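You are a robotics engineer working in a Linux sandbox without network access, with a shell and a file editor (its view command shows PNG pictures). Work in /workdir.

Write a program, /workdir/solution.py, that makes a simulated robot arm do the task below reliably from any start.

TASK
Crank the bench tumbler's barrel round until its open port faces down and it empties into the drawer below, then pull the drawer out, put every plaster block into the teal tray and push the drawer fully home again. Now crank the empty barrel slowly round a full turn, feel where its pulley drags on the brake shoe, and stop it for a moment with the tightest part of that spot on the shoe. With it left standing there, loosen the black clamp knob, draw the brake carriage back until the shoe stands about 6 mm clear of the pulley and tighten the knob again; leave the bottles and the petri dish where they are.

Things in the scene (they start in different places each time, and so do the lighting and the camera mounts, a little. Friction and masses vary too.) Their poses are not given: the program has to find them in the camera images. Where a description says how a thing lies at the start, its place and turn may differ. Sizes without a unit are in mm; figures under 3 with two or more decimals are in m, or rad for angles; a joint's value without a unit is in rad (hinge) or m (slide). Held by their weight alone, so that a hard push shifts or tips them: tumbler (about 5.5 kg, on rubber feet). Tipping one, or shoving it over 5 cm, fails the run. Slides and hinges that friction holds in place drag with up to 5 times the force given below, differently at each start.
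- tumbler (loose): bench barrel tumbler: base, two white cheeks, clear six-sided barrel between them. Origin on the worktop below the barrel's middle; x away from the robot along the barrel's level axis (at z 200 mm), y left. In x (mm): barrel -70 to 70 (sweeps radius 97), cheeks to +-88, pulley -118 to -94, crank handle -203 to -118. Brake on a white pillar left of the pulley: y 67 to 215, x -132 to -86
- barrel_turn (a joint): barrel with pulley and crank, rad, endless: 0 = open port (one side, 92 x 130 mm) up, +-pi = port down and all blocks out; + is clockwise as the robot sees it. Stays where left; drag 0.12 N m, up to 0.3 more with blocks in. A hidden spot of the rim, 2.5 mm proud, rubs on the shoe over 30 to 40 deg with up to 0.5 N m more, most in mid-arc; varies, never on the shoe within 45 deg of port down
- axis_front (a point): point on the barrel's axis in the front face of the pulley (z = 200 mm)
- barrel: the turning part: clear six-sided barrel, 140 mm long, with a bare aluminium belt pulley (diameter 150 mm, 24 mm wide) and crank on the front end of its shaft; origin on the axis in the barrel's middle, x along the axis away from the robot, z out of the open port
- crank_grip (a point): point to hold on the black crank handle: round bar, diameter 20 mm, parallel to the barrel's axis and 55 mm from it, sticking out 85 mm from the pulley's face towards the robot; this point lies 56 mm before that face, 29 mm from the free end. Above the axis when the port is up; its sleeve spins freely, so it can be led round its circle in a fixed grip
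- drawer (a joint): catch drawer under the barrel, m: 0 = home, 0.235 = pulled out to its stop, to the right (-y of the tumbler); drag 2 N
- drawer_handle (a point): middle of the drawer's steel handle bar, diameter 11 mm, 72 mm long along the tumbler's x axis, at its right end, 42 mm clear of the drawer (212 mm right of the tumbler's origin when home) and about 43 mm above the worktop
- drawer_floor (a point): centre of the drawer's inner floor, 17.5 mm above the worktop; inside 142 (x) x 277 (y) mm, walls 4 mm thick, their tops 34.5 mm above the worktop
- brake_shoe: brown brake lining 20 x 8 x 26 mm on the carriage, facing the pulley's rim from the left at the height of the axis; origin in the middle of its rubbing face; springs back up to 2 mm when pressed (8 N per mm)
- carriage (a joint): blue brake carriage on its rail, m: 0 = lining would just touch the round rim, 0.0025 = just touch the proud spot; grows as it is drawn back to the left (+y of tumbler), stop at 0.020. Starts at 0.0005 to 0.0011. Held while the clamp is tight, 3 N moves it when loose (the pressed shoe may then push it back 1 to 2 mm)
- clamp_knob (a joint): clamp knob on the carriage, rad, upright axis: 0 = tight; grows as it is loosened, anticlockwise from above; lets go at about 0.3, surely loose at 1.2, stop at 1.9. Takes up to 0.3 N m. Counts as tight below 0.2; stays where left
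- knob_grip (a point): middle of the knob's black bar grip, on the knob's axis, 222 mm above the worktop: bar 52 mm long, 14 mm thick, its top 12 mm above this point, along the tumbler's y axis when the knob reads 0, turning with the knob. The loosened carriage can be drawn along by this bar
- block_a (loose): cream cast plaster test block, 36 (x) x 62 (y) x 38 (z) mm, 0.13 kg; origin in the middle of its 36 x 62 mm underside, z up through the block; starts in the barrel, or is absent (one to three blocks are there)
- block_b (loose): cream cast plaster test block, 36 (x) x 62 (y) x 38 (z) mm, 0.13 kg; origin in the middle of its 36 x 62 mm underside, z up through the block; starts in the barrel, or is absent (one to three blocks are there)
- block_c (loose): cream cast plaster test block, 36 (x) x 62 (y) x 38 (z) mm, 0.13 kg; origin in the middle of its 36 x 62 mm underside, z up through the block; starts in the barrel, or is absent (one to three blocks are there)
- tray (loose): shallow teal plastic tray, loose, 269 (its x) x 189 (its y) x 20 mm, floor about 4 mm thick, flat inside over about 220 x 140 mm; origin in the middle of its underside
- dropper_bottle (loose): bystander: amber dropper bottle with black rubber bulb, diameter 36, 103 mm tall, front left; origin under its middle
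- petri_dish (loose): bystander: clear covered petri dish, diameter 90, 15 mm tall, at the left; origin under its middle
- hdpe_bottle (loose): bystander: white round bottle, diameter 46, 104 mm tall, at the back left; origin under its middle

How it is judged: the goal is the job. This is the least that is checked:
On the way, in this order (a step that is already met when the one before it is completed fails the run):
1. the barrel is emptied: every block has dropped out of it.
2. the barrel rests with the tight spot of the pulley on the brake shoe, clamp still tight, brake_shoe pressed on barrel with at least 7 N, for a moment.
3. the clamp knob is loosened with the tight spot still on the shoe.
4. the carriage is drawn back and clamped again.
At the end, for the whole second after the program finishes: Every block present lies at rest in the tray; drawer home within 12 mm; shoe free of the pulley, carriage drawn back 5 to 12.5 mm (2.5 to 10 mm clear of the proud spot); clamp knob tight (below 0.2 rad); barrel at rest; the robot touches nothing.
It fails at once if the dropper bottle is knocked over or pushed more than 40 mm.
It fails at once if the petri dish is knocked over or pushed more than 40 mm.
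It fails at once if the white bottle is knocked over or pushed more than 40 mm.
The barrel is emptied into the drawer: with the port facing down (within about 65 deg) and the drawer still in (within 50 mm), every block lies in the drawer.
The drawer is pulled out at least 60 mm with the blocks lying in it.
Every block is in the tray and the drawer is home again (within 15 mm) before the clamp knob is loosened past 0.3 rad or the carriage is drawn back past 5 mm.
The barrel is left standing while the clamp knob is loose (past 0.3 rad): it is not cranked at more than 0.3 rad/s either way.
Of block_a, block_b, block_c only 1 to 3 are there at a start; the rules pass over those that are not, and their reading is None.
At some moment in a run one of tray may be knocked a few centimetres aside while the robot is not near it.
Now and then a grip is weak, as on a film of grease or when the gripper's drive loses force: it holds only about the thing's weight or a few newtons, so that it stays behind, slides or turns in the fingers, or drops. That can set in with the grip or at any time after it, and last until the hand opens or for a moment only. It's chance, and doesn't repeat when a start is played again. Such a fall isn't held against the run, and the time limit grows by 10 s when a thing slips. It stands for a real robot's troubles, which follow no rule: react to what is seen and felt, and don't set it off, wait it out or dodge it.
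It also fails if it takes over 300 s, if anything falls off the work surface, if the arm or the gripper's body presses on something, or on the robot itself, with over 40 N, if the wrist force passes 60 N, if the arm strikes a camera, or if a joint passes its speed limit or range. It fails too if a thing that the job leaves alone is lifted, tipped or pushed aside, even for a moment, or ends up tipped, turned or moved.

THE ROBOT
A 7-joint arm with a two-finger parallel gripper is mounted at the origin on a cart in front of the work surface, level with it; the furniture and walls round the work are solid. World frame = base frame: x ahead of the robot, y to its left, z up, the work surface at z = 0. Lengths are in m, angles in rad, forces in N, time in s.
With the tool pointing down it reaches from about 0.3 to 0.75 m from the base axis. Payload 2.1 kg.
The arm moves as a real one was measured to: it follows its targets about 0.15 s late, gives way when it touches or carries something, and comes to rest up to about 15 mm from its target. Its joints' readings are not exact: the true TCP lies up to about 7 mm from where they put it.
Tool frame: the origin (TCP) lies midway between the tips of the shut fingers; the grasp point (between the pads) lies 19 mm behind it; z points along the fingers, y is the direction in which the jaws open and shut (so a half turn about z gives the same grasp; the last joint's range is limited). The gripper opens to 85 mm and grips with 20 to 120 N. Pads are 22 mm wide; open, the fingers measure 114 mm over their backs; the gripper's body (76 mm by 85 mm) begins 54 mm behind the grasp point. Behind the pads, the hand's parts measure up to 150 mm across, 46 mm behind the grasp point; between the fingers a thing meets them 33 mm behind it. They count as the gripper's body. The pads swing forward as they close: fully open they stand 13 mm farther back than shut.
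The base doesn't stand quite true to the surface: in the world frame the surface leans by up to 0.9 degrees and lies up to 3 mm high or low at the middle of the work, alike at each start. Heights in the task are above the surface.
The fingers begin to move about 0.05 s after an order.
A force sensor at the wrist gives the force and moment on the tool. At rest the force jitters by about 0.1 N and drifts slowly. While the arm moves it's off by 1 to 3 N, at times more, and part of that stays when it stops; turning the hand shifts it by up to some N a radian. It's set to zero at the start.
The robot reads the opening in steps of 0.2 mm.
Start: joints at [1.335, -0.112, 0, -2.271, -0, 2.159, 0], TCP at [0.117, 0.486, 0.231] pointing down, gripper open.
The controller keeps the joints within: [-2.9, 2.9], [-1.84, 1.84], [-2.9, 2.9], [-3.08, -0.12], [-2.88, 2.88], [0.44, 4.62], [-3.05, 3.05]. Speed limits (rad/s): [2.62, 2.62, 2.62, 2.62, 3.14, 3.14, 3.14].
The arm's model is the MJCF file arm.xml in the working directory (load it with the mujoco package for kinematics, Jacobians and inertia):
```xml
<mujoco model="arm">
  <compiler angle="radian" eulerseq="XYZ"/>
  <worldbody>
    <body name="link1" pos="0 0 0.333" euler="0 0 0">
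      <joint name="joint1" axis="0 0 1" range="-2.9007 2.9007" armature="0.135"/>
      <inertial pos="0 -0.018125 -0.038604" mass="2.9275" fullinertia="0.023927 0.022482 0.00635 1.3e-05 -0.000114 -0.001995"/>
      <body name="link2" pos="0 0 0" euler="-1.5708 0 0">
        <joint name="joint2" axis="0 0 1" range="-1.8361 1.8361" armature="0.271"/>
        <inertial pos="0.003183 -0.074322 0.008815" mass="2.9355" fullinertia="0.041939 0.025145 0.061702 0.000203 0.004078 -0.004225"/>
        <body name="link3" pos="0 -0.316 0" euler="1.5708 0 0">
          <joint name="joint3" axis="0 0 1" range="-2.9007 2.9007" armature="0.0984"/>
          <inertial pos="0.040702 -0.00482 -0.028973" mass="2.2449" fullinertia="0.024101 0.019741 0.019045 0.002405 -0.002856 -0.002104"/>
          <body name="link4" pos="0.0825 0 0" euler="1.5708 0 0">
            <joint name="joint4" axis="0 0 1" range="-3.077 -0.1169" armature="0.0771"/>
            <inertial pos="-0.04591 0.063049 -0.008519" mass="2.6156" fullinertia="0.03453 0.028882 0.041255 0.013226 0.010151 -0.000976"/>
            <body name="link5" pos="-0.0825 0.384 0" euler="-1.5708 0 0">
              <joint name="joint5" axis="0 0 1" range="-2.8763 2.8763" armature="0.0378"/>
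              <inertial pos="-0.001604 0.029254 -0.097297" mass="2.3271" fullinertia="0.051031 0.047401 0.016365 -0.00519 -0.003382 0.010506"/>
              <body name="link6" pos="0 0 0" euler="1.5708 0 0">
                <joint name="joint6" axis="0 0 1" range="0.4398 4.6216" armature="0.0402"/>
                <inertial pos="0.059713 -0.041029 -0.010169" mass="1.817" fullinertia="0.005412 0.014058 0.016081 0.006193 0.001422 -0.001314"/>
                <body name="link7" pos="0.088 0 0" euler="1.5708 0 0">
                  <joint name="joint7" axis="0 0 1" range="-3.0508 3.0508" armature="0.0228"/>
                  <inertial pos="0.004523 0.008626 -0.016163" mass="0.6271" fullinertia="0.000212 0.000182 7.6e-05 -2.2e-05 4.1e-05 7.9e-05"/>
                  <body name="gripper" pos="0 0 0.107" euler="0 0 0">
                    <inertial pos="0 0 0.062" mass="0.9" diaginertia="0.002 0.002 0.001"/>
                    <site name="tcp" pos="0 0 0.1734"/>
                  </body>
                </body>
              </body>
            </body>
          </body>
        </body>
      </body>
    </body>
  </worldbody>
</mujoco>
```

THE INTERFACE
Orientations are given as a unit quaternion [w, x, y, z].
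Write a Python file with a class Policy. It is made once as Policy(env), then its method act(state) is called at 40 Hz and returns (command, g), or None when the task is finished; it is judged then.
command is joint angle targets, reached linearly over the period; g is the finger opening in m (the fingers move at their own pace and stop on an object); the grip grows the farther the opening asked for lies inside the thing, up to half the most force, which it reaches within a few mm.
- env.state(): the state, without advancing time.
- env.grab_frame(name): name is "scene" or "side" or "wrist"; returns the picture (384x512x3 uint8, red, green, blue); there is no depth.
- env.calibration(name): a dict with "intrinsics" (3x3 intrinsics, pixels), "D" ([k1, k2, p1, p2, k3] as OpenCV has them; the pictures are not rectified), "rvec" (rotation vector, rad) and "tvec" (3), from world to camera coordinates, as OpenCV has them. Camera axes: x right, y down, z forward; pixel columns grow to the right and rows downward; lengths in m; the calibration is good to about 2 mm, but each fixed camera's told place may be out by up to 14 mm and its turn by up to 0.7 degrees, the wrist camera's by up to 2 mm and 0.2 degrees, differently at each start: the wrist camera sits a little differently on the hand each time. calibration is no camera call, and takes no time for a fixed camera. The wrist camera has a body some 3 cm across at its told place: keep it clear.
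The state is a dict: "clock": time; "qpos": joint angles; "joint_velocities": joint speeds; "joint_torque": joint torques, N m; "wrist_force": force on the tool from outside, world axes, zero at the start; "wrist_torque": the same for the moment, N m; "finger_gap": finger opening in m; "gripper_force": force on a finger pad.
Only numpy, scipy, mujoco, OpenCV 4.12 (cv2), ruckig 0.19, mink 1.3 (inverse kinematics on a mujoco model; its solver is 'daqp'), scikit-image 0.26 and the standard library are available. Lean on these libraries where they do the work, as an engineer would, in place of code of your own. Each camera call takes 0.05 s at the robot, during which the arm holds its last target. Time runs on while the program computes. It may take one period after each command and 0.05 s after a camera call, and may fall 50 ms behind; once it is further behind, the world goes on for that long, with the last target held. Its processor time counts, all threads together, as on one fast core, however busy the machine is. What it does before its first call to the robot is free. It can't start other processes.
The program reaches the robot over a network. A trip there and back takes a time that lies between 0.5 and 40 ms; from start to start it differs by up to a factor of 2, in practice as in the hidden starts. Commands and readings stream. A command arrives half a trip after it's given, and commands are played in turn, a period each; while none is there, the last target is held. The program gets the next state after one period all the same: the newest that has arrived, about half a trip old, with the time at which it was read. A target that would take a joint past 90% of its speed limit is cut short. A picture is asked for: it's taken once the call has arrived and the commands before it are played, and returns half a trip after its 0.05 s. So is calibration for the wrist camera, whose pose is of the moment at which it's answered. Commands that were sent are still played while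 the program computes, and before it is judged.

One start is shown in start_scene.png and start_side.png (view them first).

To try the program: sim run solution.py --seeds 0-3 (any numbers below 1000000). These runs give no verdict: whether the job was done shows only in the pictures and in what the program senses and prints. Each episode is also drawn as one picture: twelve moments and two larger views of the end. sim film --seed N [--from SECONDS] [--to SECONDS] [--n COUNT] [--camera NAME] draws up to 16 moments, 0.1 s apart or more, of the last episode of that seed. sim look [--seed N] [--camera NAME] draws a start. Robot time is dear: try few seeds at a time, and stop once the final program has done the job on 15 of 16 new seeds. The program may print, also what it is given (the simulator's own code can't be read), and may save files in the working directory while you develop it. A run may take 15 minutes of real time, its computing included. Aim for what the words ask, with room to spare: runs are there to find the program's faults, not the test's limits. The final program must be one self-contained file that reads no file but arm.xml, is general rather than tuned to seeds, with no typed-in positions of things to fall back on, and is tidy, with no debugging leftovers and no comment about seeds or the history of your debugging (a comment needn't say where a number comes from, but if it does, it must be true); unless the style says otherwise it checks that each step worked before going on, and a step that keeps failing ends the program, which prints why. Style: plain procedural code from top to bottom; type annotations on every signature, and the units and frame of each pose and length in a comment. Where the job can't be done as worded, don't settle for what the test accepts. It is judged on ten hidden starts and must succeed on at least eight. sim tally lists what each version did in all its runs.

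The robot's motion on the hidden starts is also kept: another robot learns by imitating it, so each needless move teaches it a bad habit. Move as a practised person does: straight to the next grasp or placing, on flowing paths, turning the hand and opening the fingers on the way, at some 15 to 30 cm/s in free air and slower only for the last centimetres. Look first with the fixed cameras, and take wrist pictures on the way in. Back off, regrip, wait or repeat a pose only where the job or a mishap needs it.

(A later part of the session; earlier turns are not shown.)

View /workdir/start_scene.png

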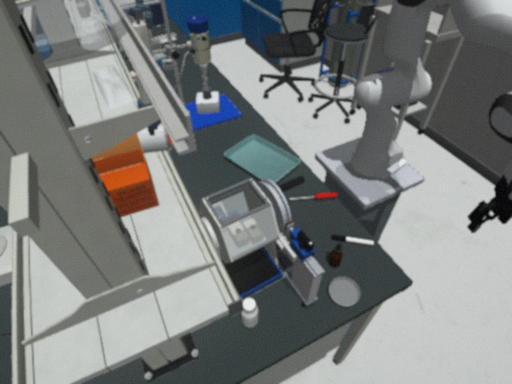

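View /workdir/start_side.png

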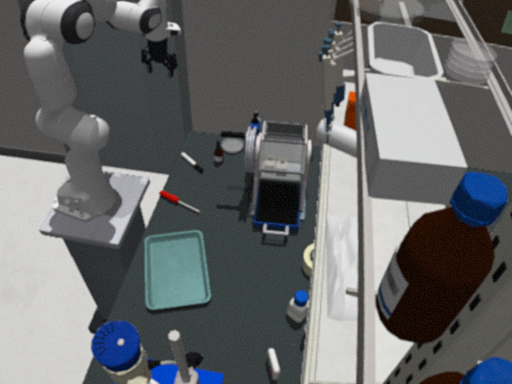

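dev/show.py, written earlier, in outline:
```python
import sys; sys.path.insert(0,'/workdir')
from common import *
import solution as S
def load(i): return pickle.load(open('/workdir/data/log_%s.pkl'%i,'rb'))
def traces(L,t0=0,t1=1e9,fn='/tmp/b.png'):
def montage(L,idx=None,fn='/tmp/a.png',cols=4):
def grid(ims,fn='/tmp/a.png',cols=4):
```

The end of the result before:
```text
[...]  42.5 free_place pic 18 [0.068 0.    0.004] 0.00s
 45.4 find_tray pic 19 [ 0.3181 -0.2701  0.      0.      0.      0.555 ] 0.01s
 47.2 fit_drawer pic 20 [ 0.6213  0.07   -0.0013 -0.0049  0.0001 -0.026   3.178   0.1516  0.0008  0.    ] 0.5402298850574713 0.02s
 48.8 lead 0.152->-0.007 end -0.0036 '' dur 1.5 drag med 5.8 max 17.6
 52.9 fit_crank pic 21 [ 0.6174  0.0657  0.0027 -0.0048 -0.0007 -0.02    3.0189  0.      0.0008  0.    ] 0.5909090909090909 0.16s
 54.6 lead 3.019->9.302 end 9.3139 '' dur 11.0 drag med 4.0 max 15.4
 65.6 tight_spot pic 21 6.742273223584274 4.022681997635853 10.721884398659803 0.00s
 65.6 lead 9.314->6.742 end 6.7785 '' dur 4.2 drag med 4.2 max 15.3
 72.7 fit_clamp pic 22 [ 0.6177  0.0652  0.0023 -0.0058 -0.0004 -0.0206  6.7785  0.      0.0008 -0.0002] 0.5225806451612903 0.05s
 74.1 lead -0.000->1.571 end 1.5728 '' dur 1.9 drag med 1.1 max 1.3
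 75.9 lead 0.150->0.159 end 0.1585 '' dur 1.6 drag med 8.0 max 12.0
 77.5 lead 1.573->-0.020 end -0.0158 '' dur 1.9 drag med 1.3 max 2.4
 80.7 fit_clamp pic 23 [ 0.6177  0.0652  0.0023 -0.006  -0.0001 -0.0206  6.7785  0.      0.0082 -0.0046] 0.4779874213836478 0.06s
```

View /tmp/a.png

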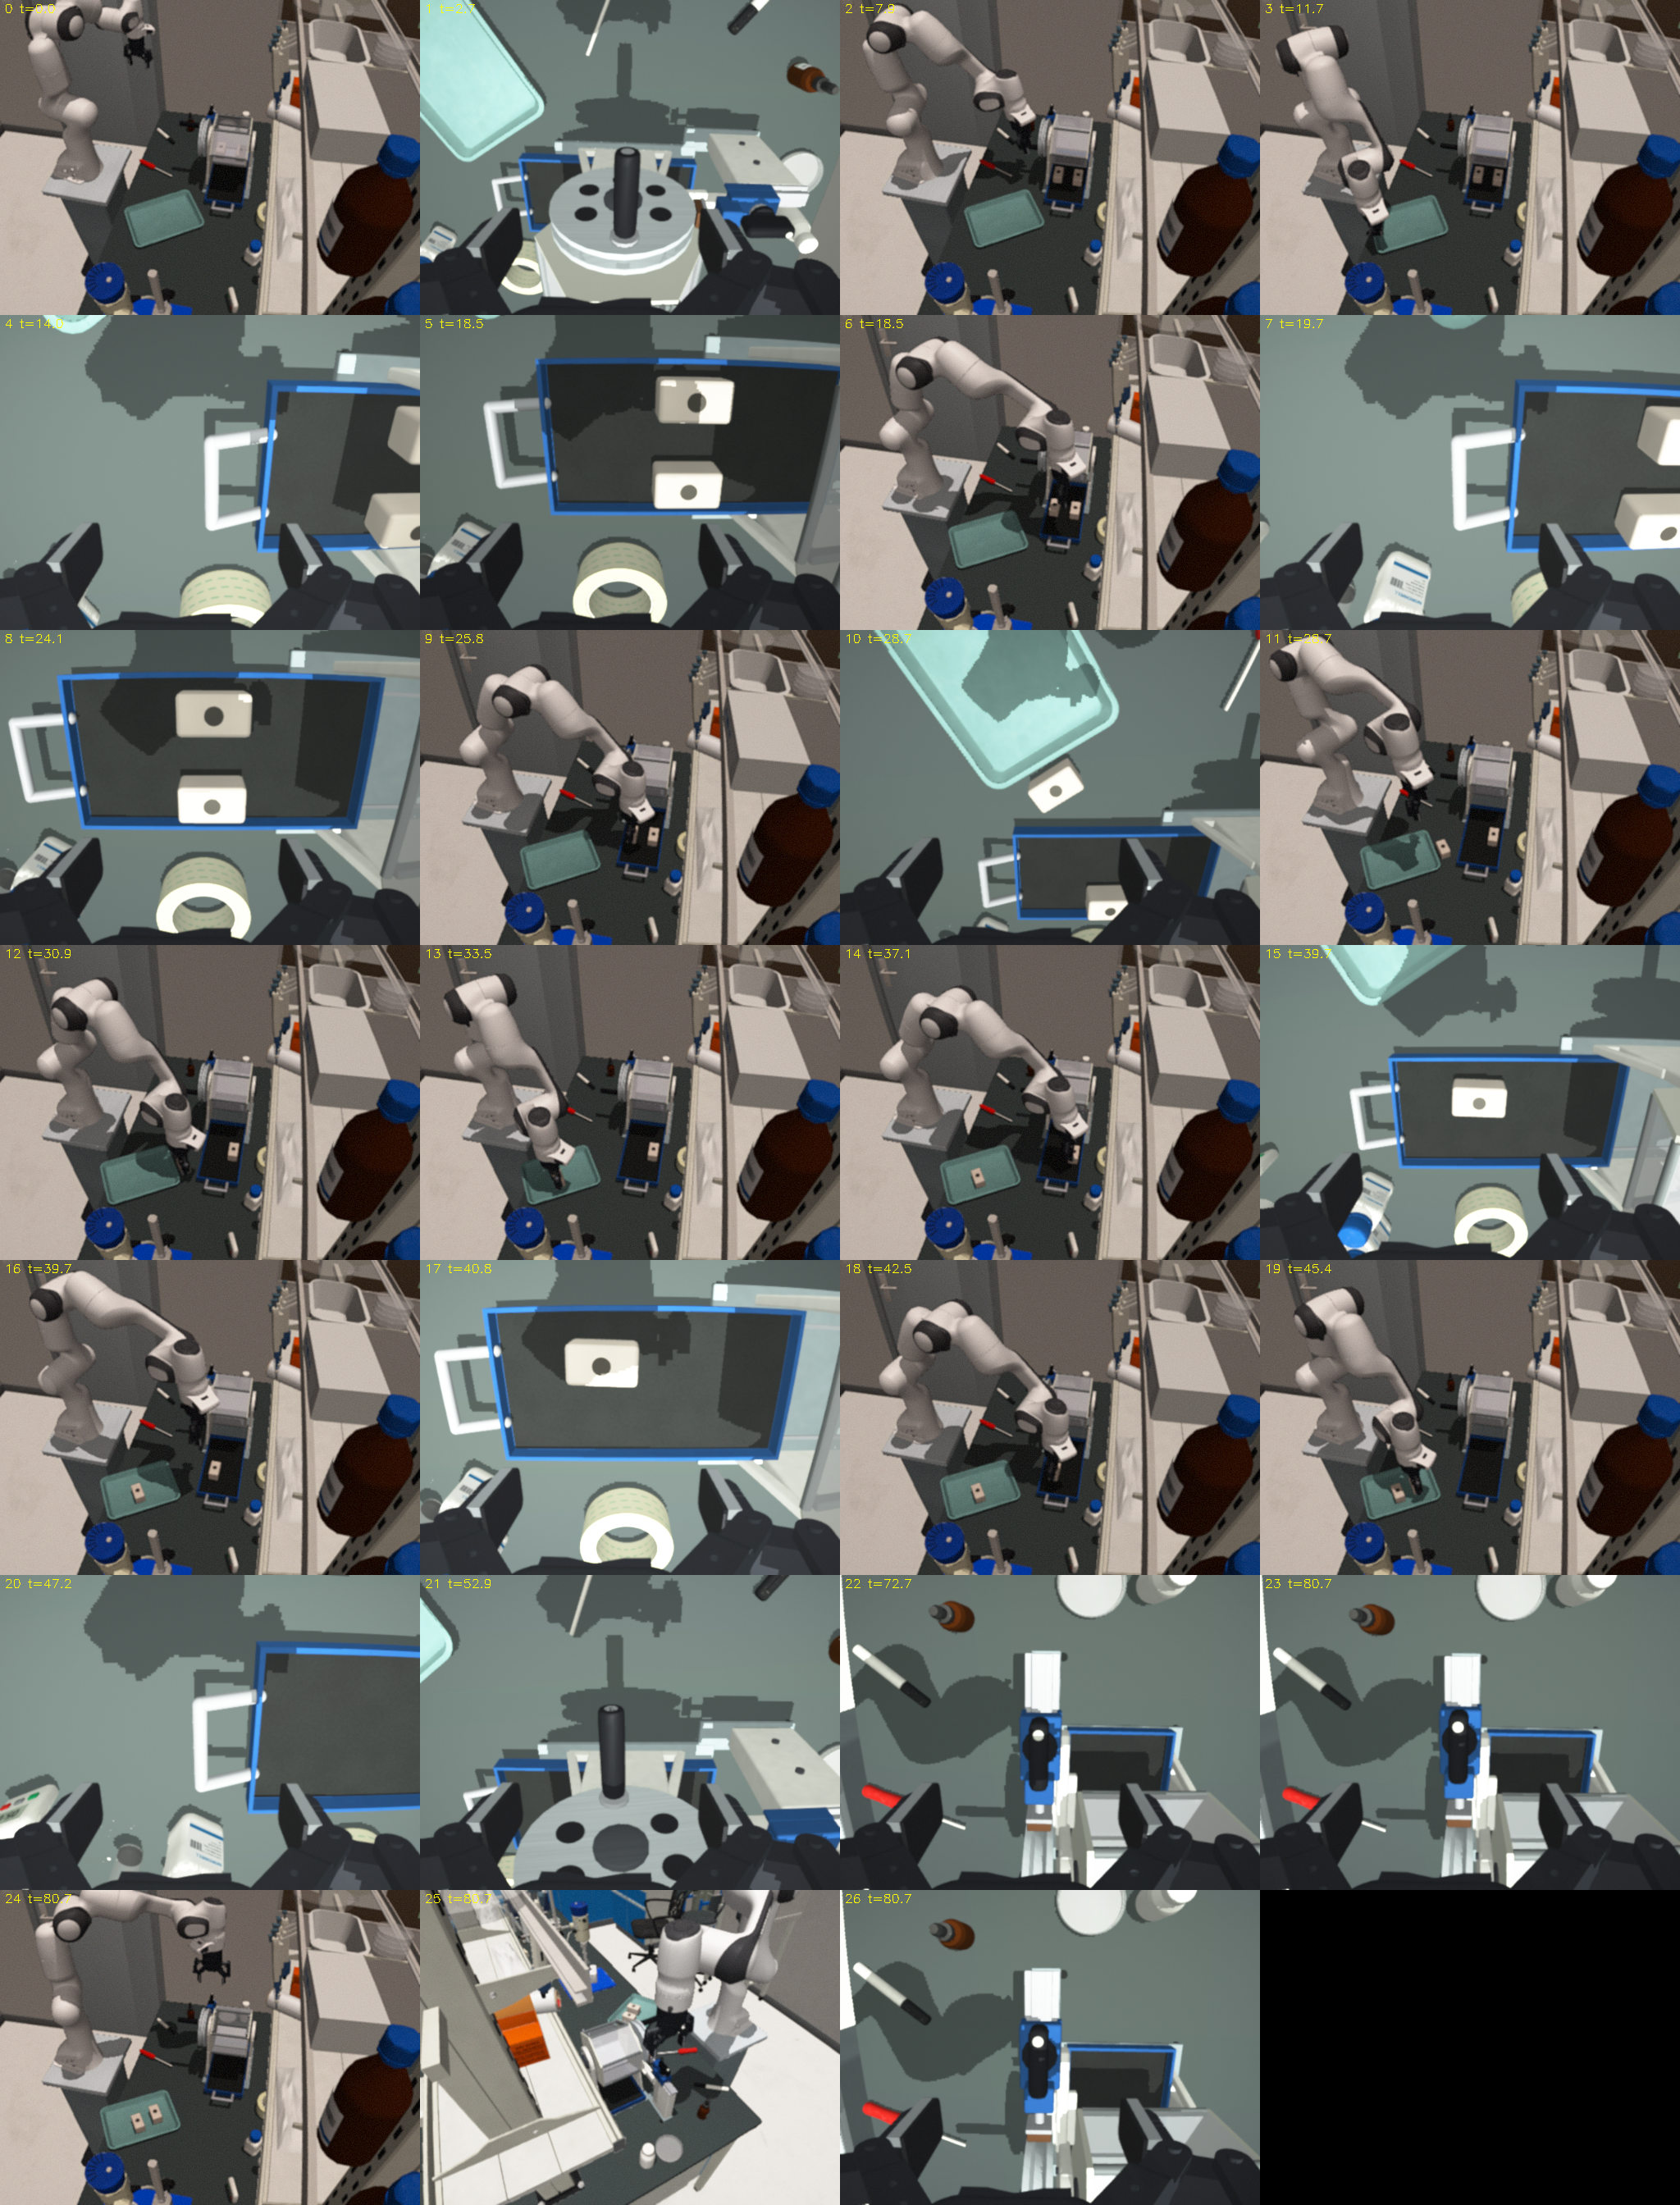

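```bash
cd /workdir && md5sum solution.py && sim run solution.py --seeds 100-103
```

```text
1b38924a716ac2cc884f8f39add71f81  solution.py
seed 100: ran (60.87 s, 0.46 s of it while the program computed)
  peaks (forces smoothed over 0.04 s; joint_speed as a share of its limit): {'wrist_N': 19.57, 'joint_speed': 0.56}
  printed:
    Done: the shoe stands 6.6 mm clear and the knob reads -0.01 rad.
seed 101: ran (66.15 s, 0.42 s of it while the program computed)
  peaks (forces smoothed over 0.04 s; joint_speed as a share of its limit): {'wrist_N': 17.37, 'joint_speed': 0.59}
  printed:
    Done: the shoe stands 6.0 mm clear and the knob reads -0.01 rad.
seed 102: ran (65.48 s, 0.5 s of it while the program computed)
  peaks (forces smoothed over 0.04 s; joint_speed as a share of its limit): {'wrist_N': 17.42, 'joint_speed': 0.58}
  printed:
    Done: the shoe stands 6.8 mm clear and the knob reads -0.01 rad.
seed 103: ran (21.15 s, 0.28 s of it while the program computed)
  peaks (forces smoothed over 0.04 s; joint_speed as a share of its limit): {'wrist_N': 26.58, 'joint_speed': 0.29}
  printed:
    Stopped: the tray stays in the drawer's way.
seed 100 drawn, picture: /workdir/pics/film_32_100.png
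seed 101 drawn, picture: /workdir/pics/film_32_101.png
seed 102 drawn, picture: /workdir/pics/film_32_102.png
seed 103 drawn, picture: /workdir/pics/film_32_103.png
4 run
```

View /workdir/pics/film_32_103.png

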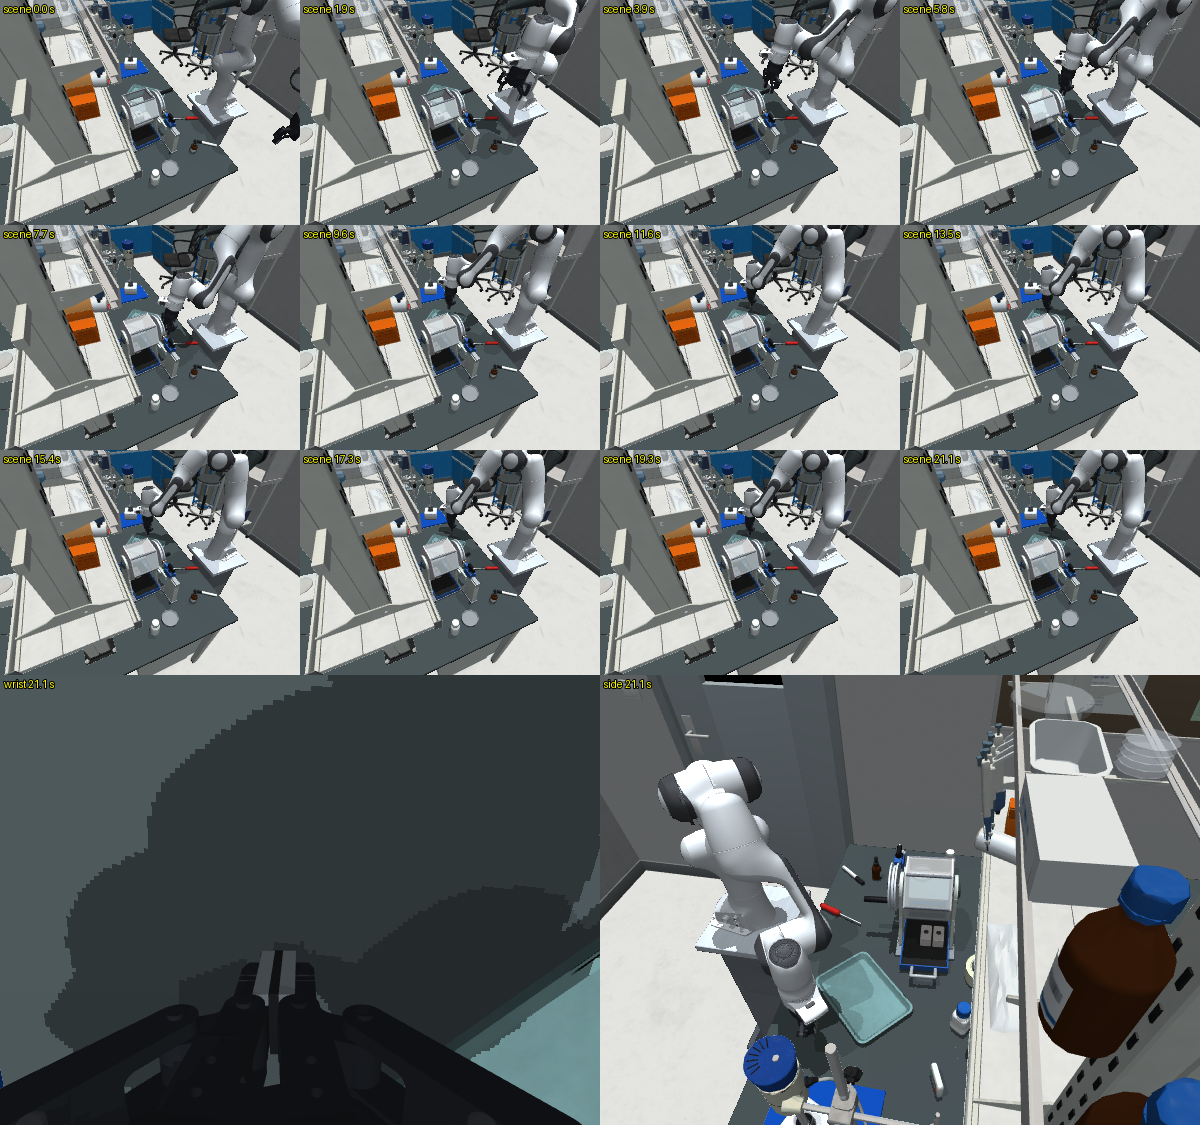

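```bash
cd /workdir && sim film --seed 103 --from 9.5 --to 17 --n 16 --camera side
```

```text
picture: /workdir/pics/part_1_103.png
```

View /workdir/pics/part_1_103.png

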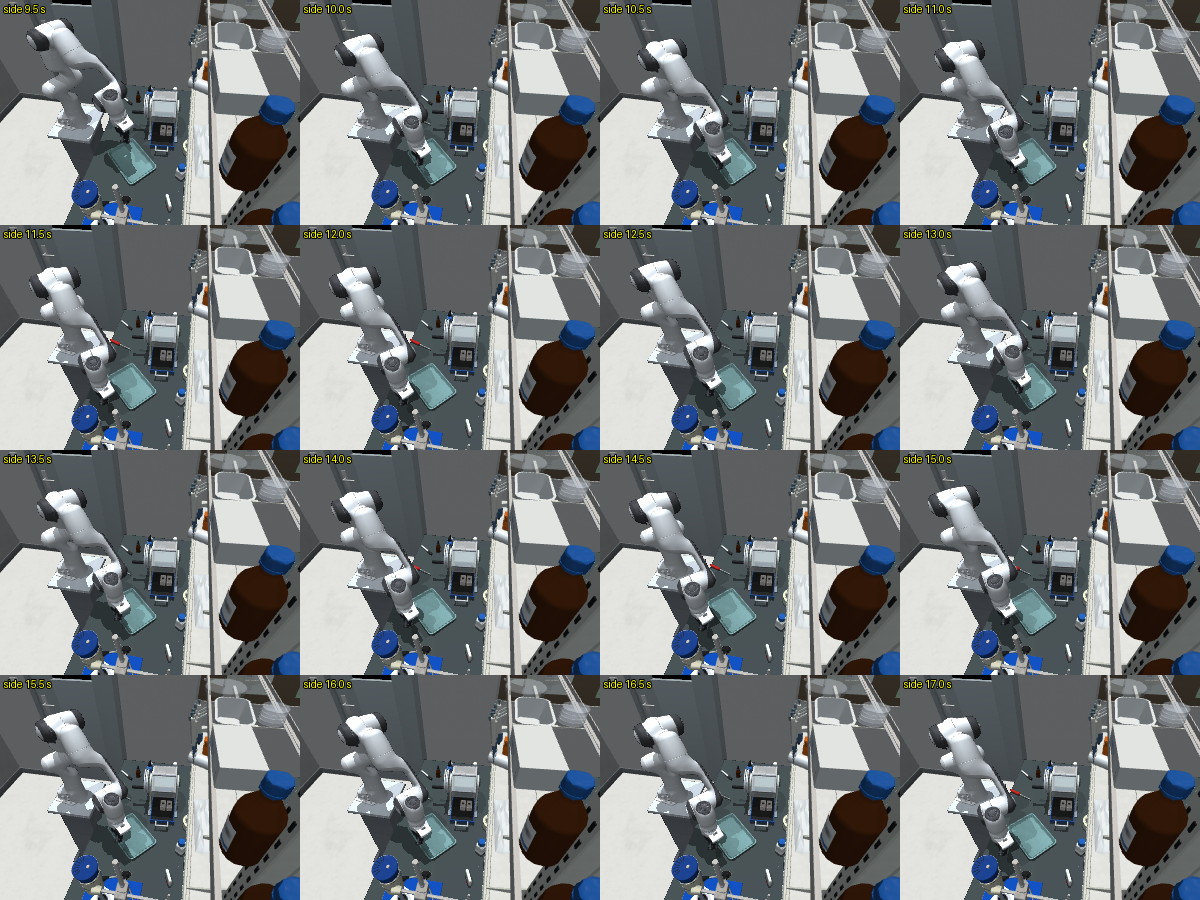

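```bash
cd /workdir && sim run dev/run.py --seeds 103 | tee /tmp/o.txt; cd dev; python show.py $(grep -o 'log [0-9]*' /tmp/o.txt | cut -c5-) 8 18
```

View /tmp/b.png

View /tmp/a.png

```text
seed 103: ran (21.14 s, 0.12 s of it while the program computed)
  peaks (forces smoothed over 0.04 s; joint_speed as a share of its limit): {'wrist_N': 25.83, 'joint_speed': 0.29}
  printed:
    log 67887
    [19.6] Stopped: the tray stays in the drawer's way.
seed 103 drawn, picture: /workdir/pics/film_33_103.png
1 run
  0.0 spot_tumbler pic 0 [0.5894 0.0598 0.     0.     0.     0.08   0.     0.     0.0008 0.    ] 0.06s
  2.6 fit_crank pic 1 [ 0.6108  0.0169  0.0025 -0.0042 -0.0007  0.0493  0.0592  0.      0.0008  0.    ] 0.7355371900826446 0.18s
  4.4 lead 0.059->3.142 end 3.1531 '' dur 2.9 drag med 8.1 max 18.7
  7.7 find_tray pic 2 [ 0.4382 -0.2382  0.      0.      0.      2.389 ] 0.06s
  7.7 tray_shift pic 2 [0.    0.085 0.   ] 0.01s
 11.5 find_tray pic 3 [ 0.4386 -0.238   0.      0.      0.      2.3923] 0.00s
 11.5 tray_shift pic 3 [0.    0.085 0.   ] 0.01s
 14.2 find_tray pic 4 [ 0.4389 -0.2377  0.      0.      0.      2.3913] 0.00s
 14.2 tray_shift pic 4 [0.    0.085 0.   ] 0.01s
 16.9 find_tray pic 5 [ 0.4391 -0.2377  0.      0.      0.      2.3914] 0.00s
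 16.9 tray_shift pic 5 [0.    0.085 0.   ] 0.01s
```

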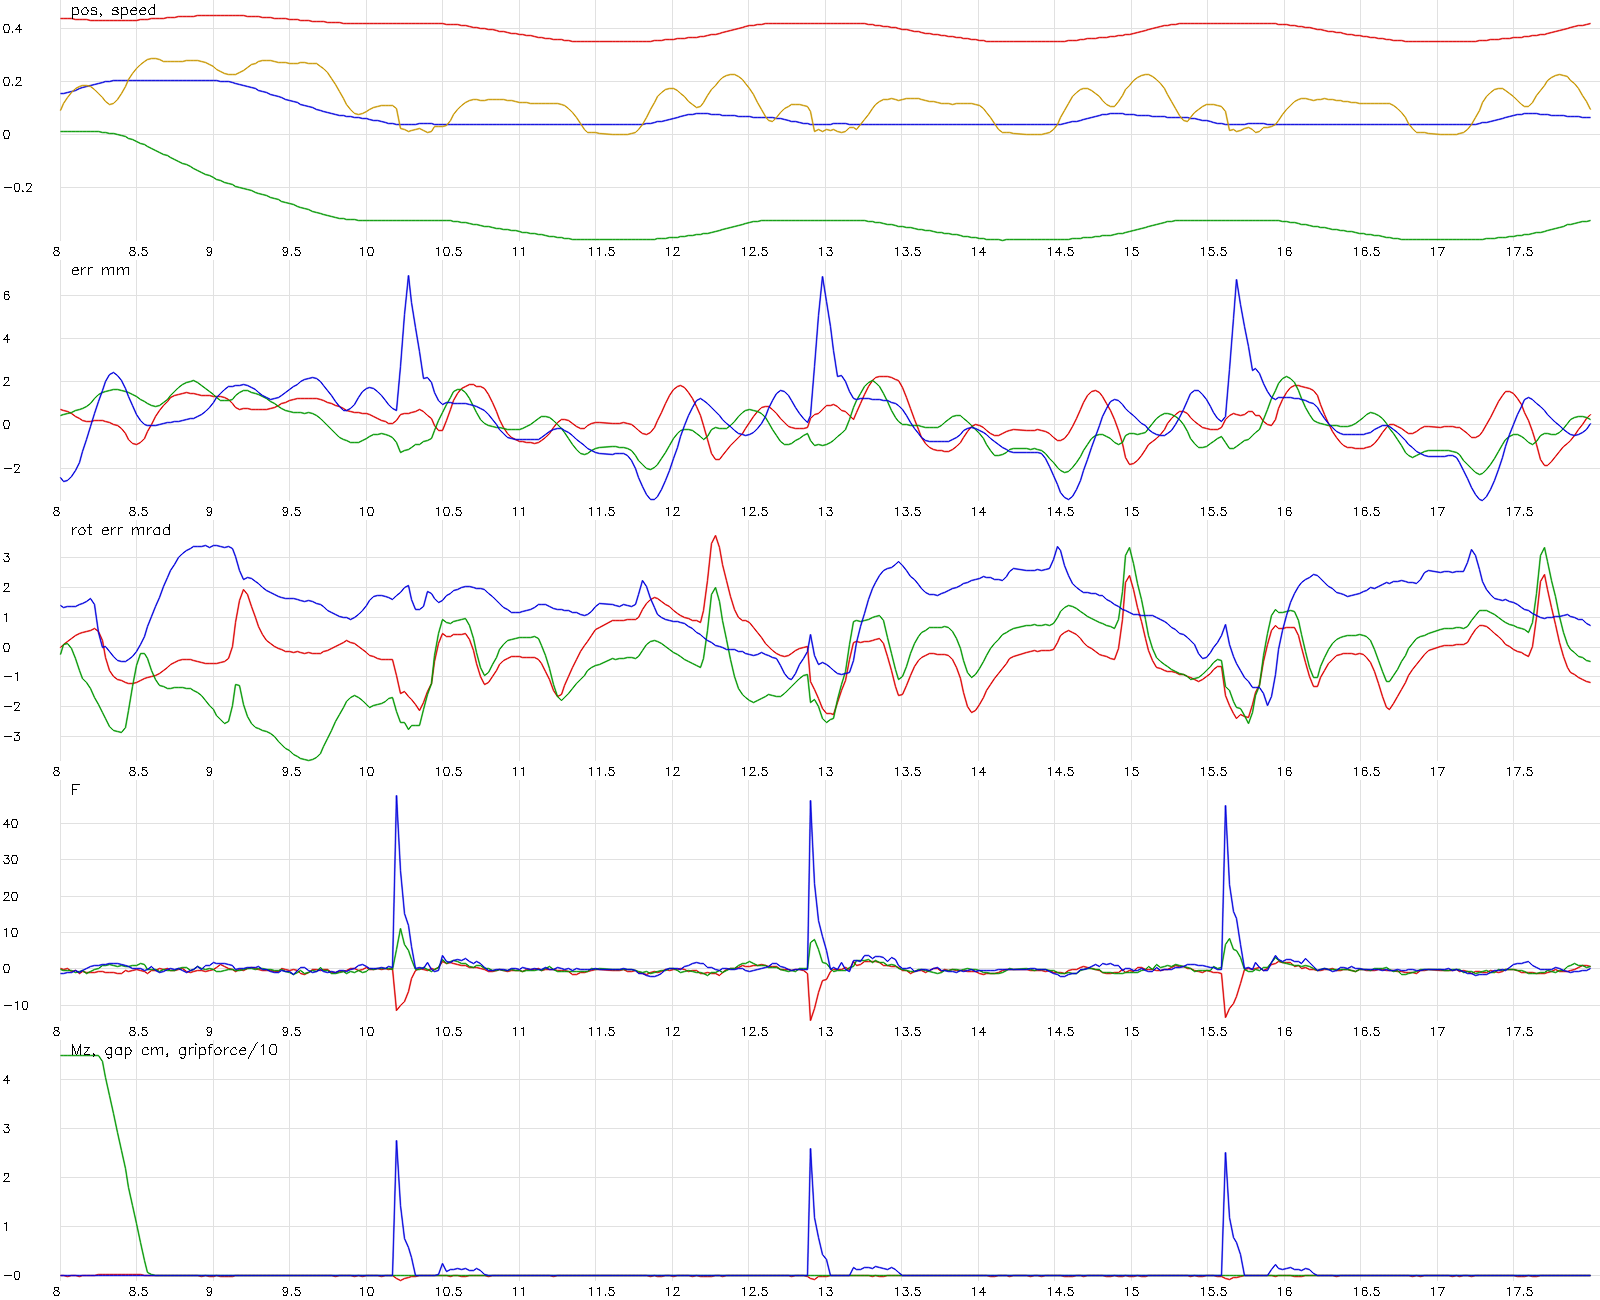

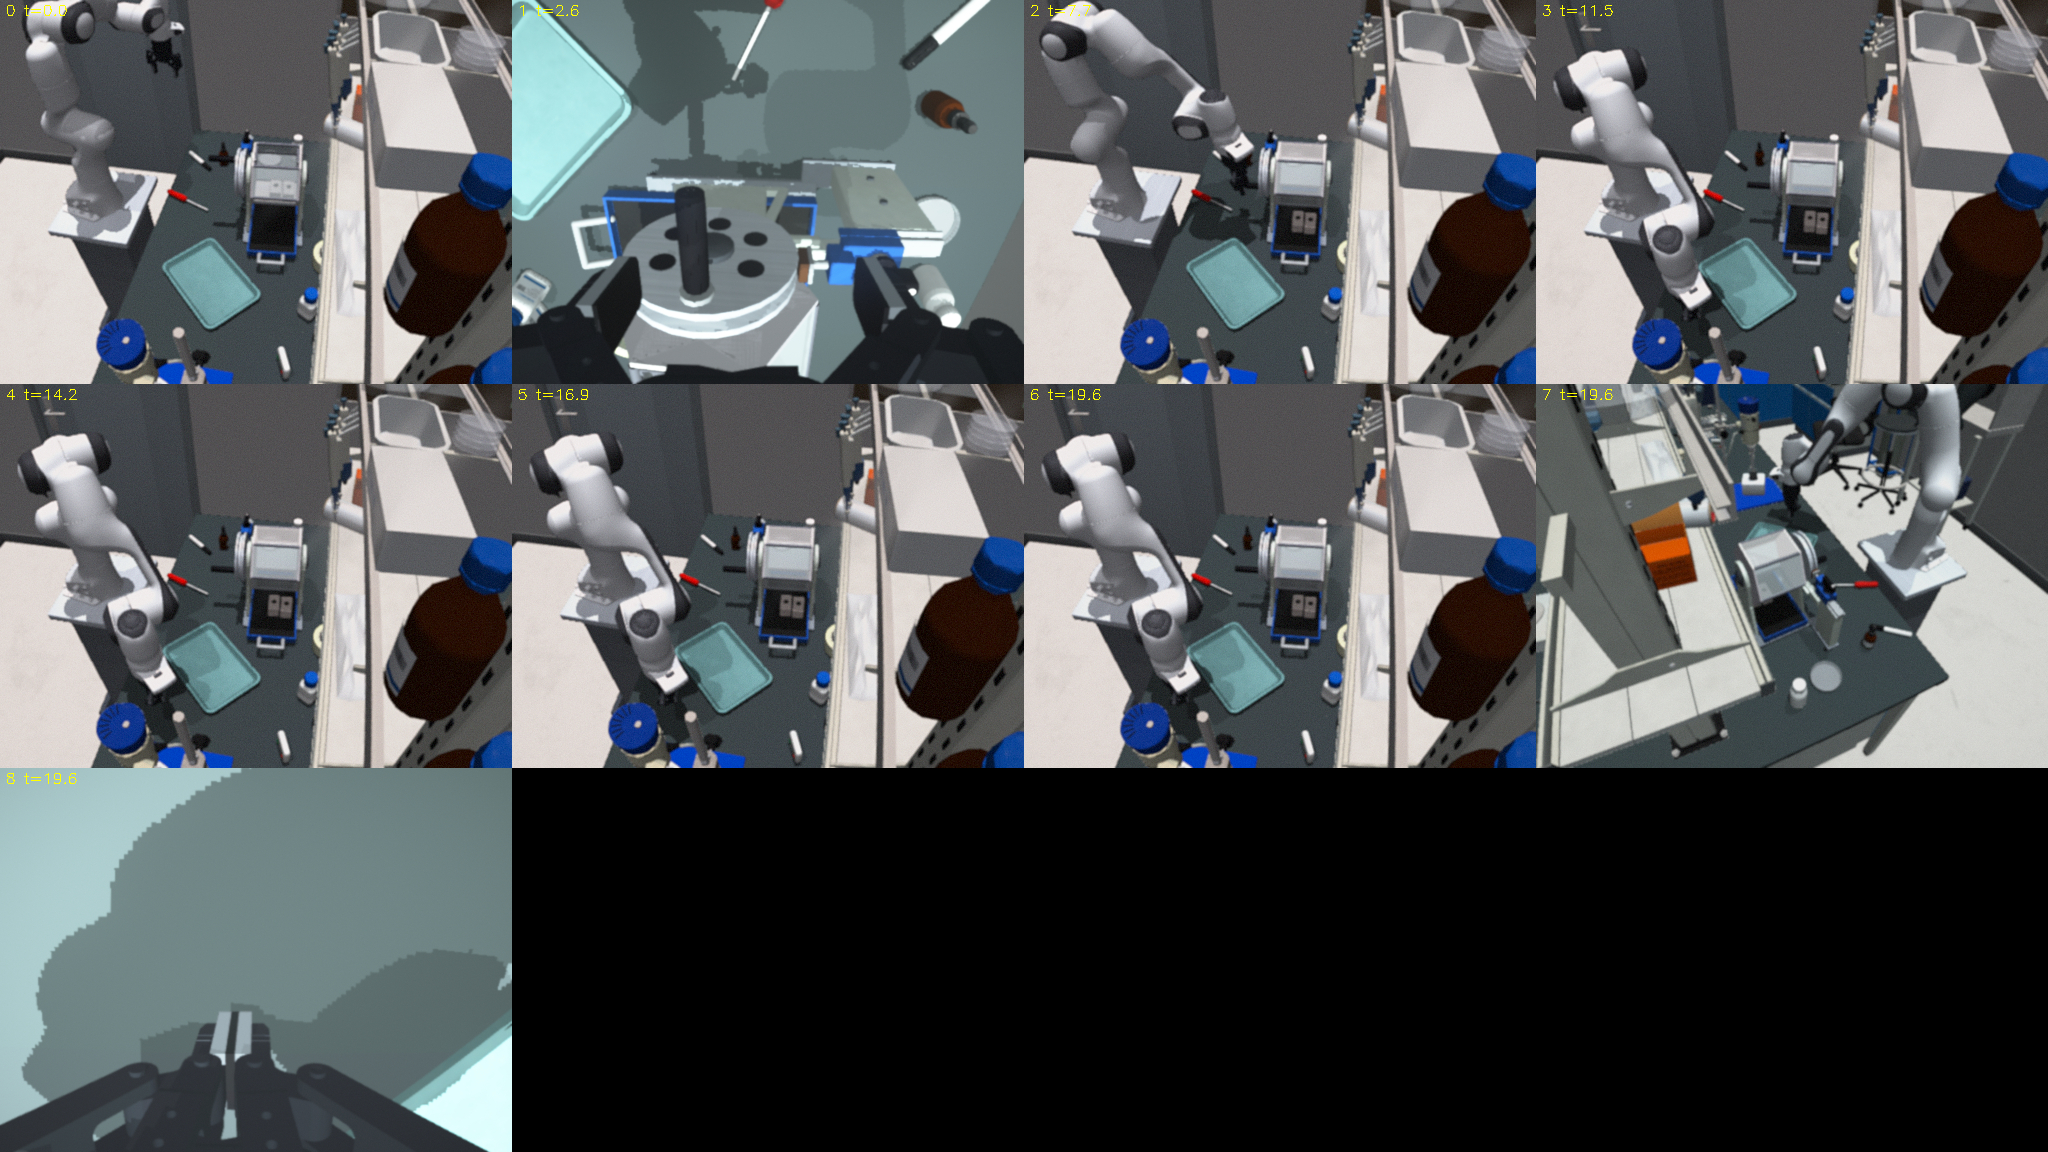

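```bash
cd /workdir/dev && ls -t ../data; cat > trayerr.py <<'E'
from show import *
import glob
ims=[]
for fn in sorted(glob.glob('../data/log_*.pkl')):
    try: L=pickle.load(open(fn,'rb'))
    except Exception as e: print(fn,e); continue
    P=L['pics']; 
    def V(i):
        n,im,c,_=P[i]; return S.make_view(im,c|{'tvec':c['tvec']+S.WRIST_SHIFT*(n=='wrist')})
    sv=V(0); wi=[i for i,p in enumerate(P) if p[0]=='wrist'][0]; wv=V(wi)
    rough=S.spot_tumbler(sv); t,s=S.fit_crank(wv,rough,True)
    e=[0,S.DRAWER_ENDS[0],0]; b=(S.to_world(t,e)-S.to_world(rough,e)); b[2]=0
    tr=S.find_tray(sv,None); g=tr+np.r_[b,0,0,0]
    f,sc=S.search(wv,S.tray_parts,g,S.shifts(6,{0:(.03,.003),1:(.03,.003)}))
    f,sup=S.refine(wv,S.tray_parts,f,np.array([.01,.01,0,0,0,.02]))
    print(fn[-9:-4],'bias',(b[:2]*1e3).round(),'true',((f-tr)[:2]*1e3).round(),'err',((f-g)[:2]*1e3).round(),'yaw %.3f sup %.2f sc %.2f'%(f[5]-g[5],sup,sc),tr[[0,1,5]],t[:2])
    im=cv2.undistort(P[wi][1],P[wi][2]['intrinsics'],P[wi][2]['D'])[:,:,::-1].copy()
    for pose,col in ((g,(0,0,255)),(f,(0,255,255))):
        cv2.polylines(im,[cv2.convexHull(S.pixels(wv,S.tray_parts(pose)[0][0]).astype(np.int32))],True,col,1)
    ims.append(cv2.putText(im,fn[-9:-4],(200,15),0,.5,(0,255,255)))
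grid(ims)
E
python trayerr.py
```

View /tmp/a.png

```text
log_67887.pkl
log_57144.pkl
log_98942.pkl
log_08005.pkl
log_08338.pkl
log_25192.pkl
log_28316.pkl
log_78363.pkl
log_24650.pkl
log_46167.pkl
log_19223.pkl
log_18807.pkl
log_54653.pkl
log_71101.pkl
log_45353.pkl
probe1.pkl
start_02c047bc.pkl
start_02c8e7eb.pkl
start_02c4d320.pkl
start_02df4aab.pkl
start_02aa3c63.pkl
start_02a251ee.pkl
start_02893565.pkl
start_02d4352a.pkl
08005 bias [ 12. -23.] true [ 30. -44.] err [ 18. -21.] yaw 0.000 sup 0.00 sc 0.00 [ 0.3833 -0.2432  2.5079] [0.6415 0.1448]
08338 bias [1. 0.] true [-6.  3.] err [-7.  3.] yaw -0.001 sup 0.10 sc 0.11 [ 0.3838 -0.329   1.3956] [0.5929 0.0843]
18807 bias [  1. -24.] true [ 3. -9.] err [ 2. 14.] yaw -0.001 sup 0.15 sc 0.15 [ 0.4131 -0.2328  2.9334] [0.6014 0.0452]
19223 bias [-10.  -8.] true [-25.  -2.] err [-15.   6.] yaw 0.000 sup 0.00 sc 0.10 [ 0.3745 -0.2672  1.6232] [0.6124 0.1513]
24650 bias [ 15. -24.] true [ -9. -39.] err [-24. -15.] yaw 0.000 sup 0.00 sc 0.01 [ 0.4096 -0.2709  0.5948] [0.5582 0.1802]
25192 bias [ -8. -10.] true [-9.  4.] err [-2. 14.] yaw -0.004 sup 0.16 sc 0.15 [ 0.4327 -0.2967  1.6771] [0.6241 0.0743]
28316 bias [ -2. -17.] true [-7. -6.] err [-4. 11.] yaw -0.005 sup 0.22 sc 0.16 [ 0.4529 -0.2705  2.0536] [0.6308 0.0429]
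45353 bias [ 11. -14.] true [ 35. -32.] err [ 24. -18.] yaw 0.000 sup 0.00 sc 0.00 [ 0.4751 -0.313   2.0014] [0.6177 0.1598]
46167 bias [ 3. -7.] true [12. -7.] err [9. 0.] yaw 0.000 sup 0.00 sc 0.02 [ 0.4627 -0.244   2.9434] [0.6237 0.1511]
54653 bias [ 12. -18.] true [24.  9.] err [12. 27.] yaw 0.000 sup 0.00 sc 0.00 [ 0.4583 -0.2918  2.9668] [0.5746 0.1545]
57144 bias [ 7. -3.] true [6. 0.] err [-1.  3.] yaw -0.005 sup 0.23 sc 0.18 [ 0.3923 -0.2026  0.5892] [0.6177 0.0604]
67887 bias [ 16. -43.] true [ 13. -25.] err [-3. 18.] yaw -0.014 sup 0.31 sc 0.18 [ 0.4382 -0.2382  2.3892] [0.6108 0.0169]
71101 bias [-11. -29.] true [-11.  -5.] err [ 0. 24.] yaw 0.000 sup 0.00 sc 0.00 [ 0.3858 -0.3131  0.0238] [0.6564 0.1446]
78363 bias [  2. -41.] true [  5. -31.] err [ 3. 10.] yaw -0.001 sup 0.15 sc 0.13 [ 0.3794 -0.2812  1.2563] [0.5967 0.0371]
98942 bias [  3. -23.] true [  2. -15.] err [-2.  9.] yaw -0.003 sup 0.13 sc 0.14 [ 0.3635 -0.2075  0.0198] [0.5913 0.1196]
```

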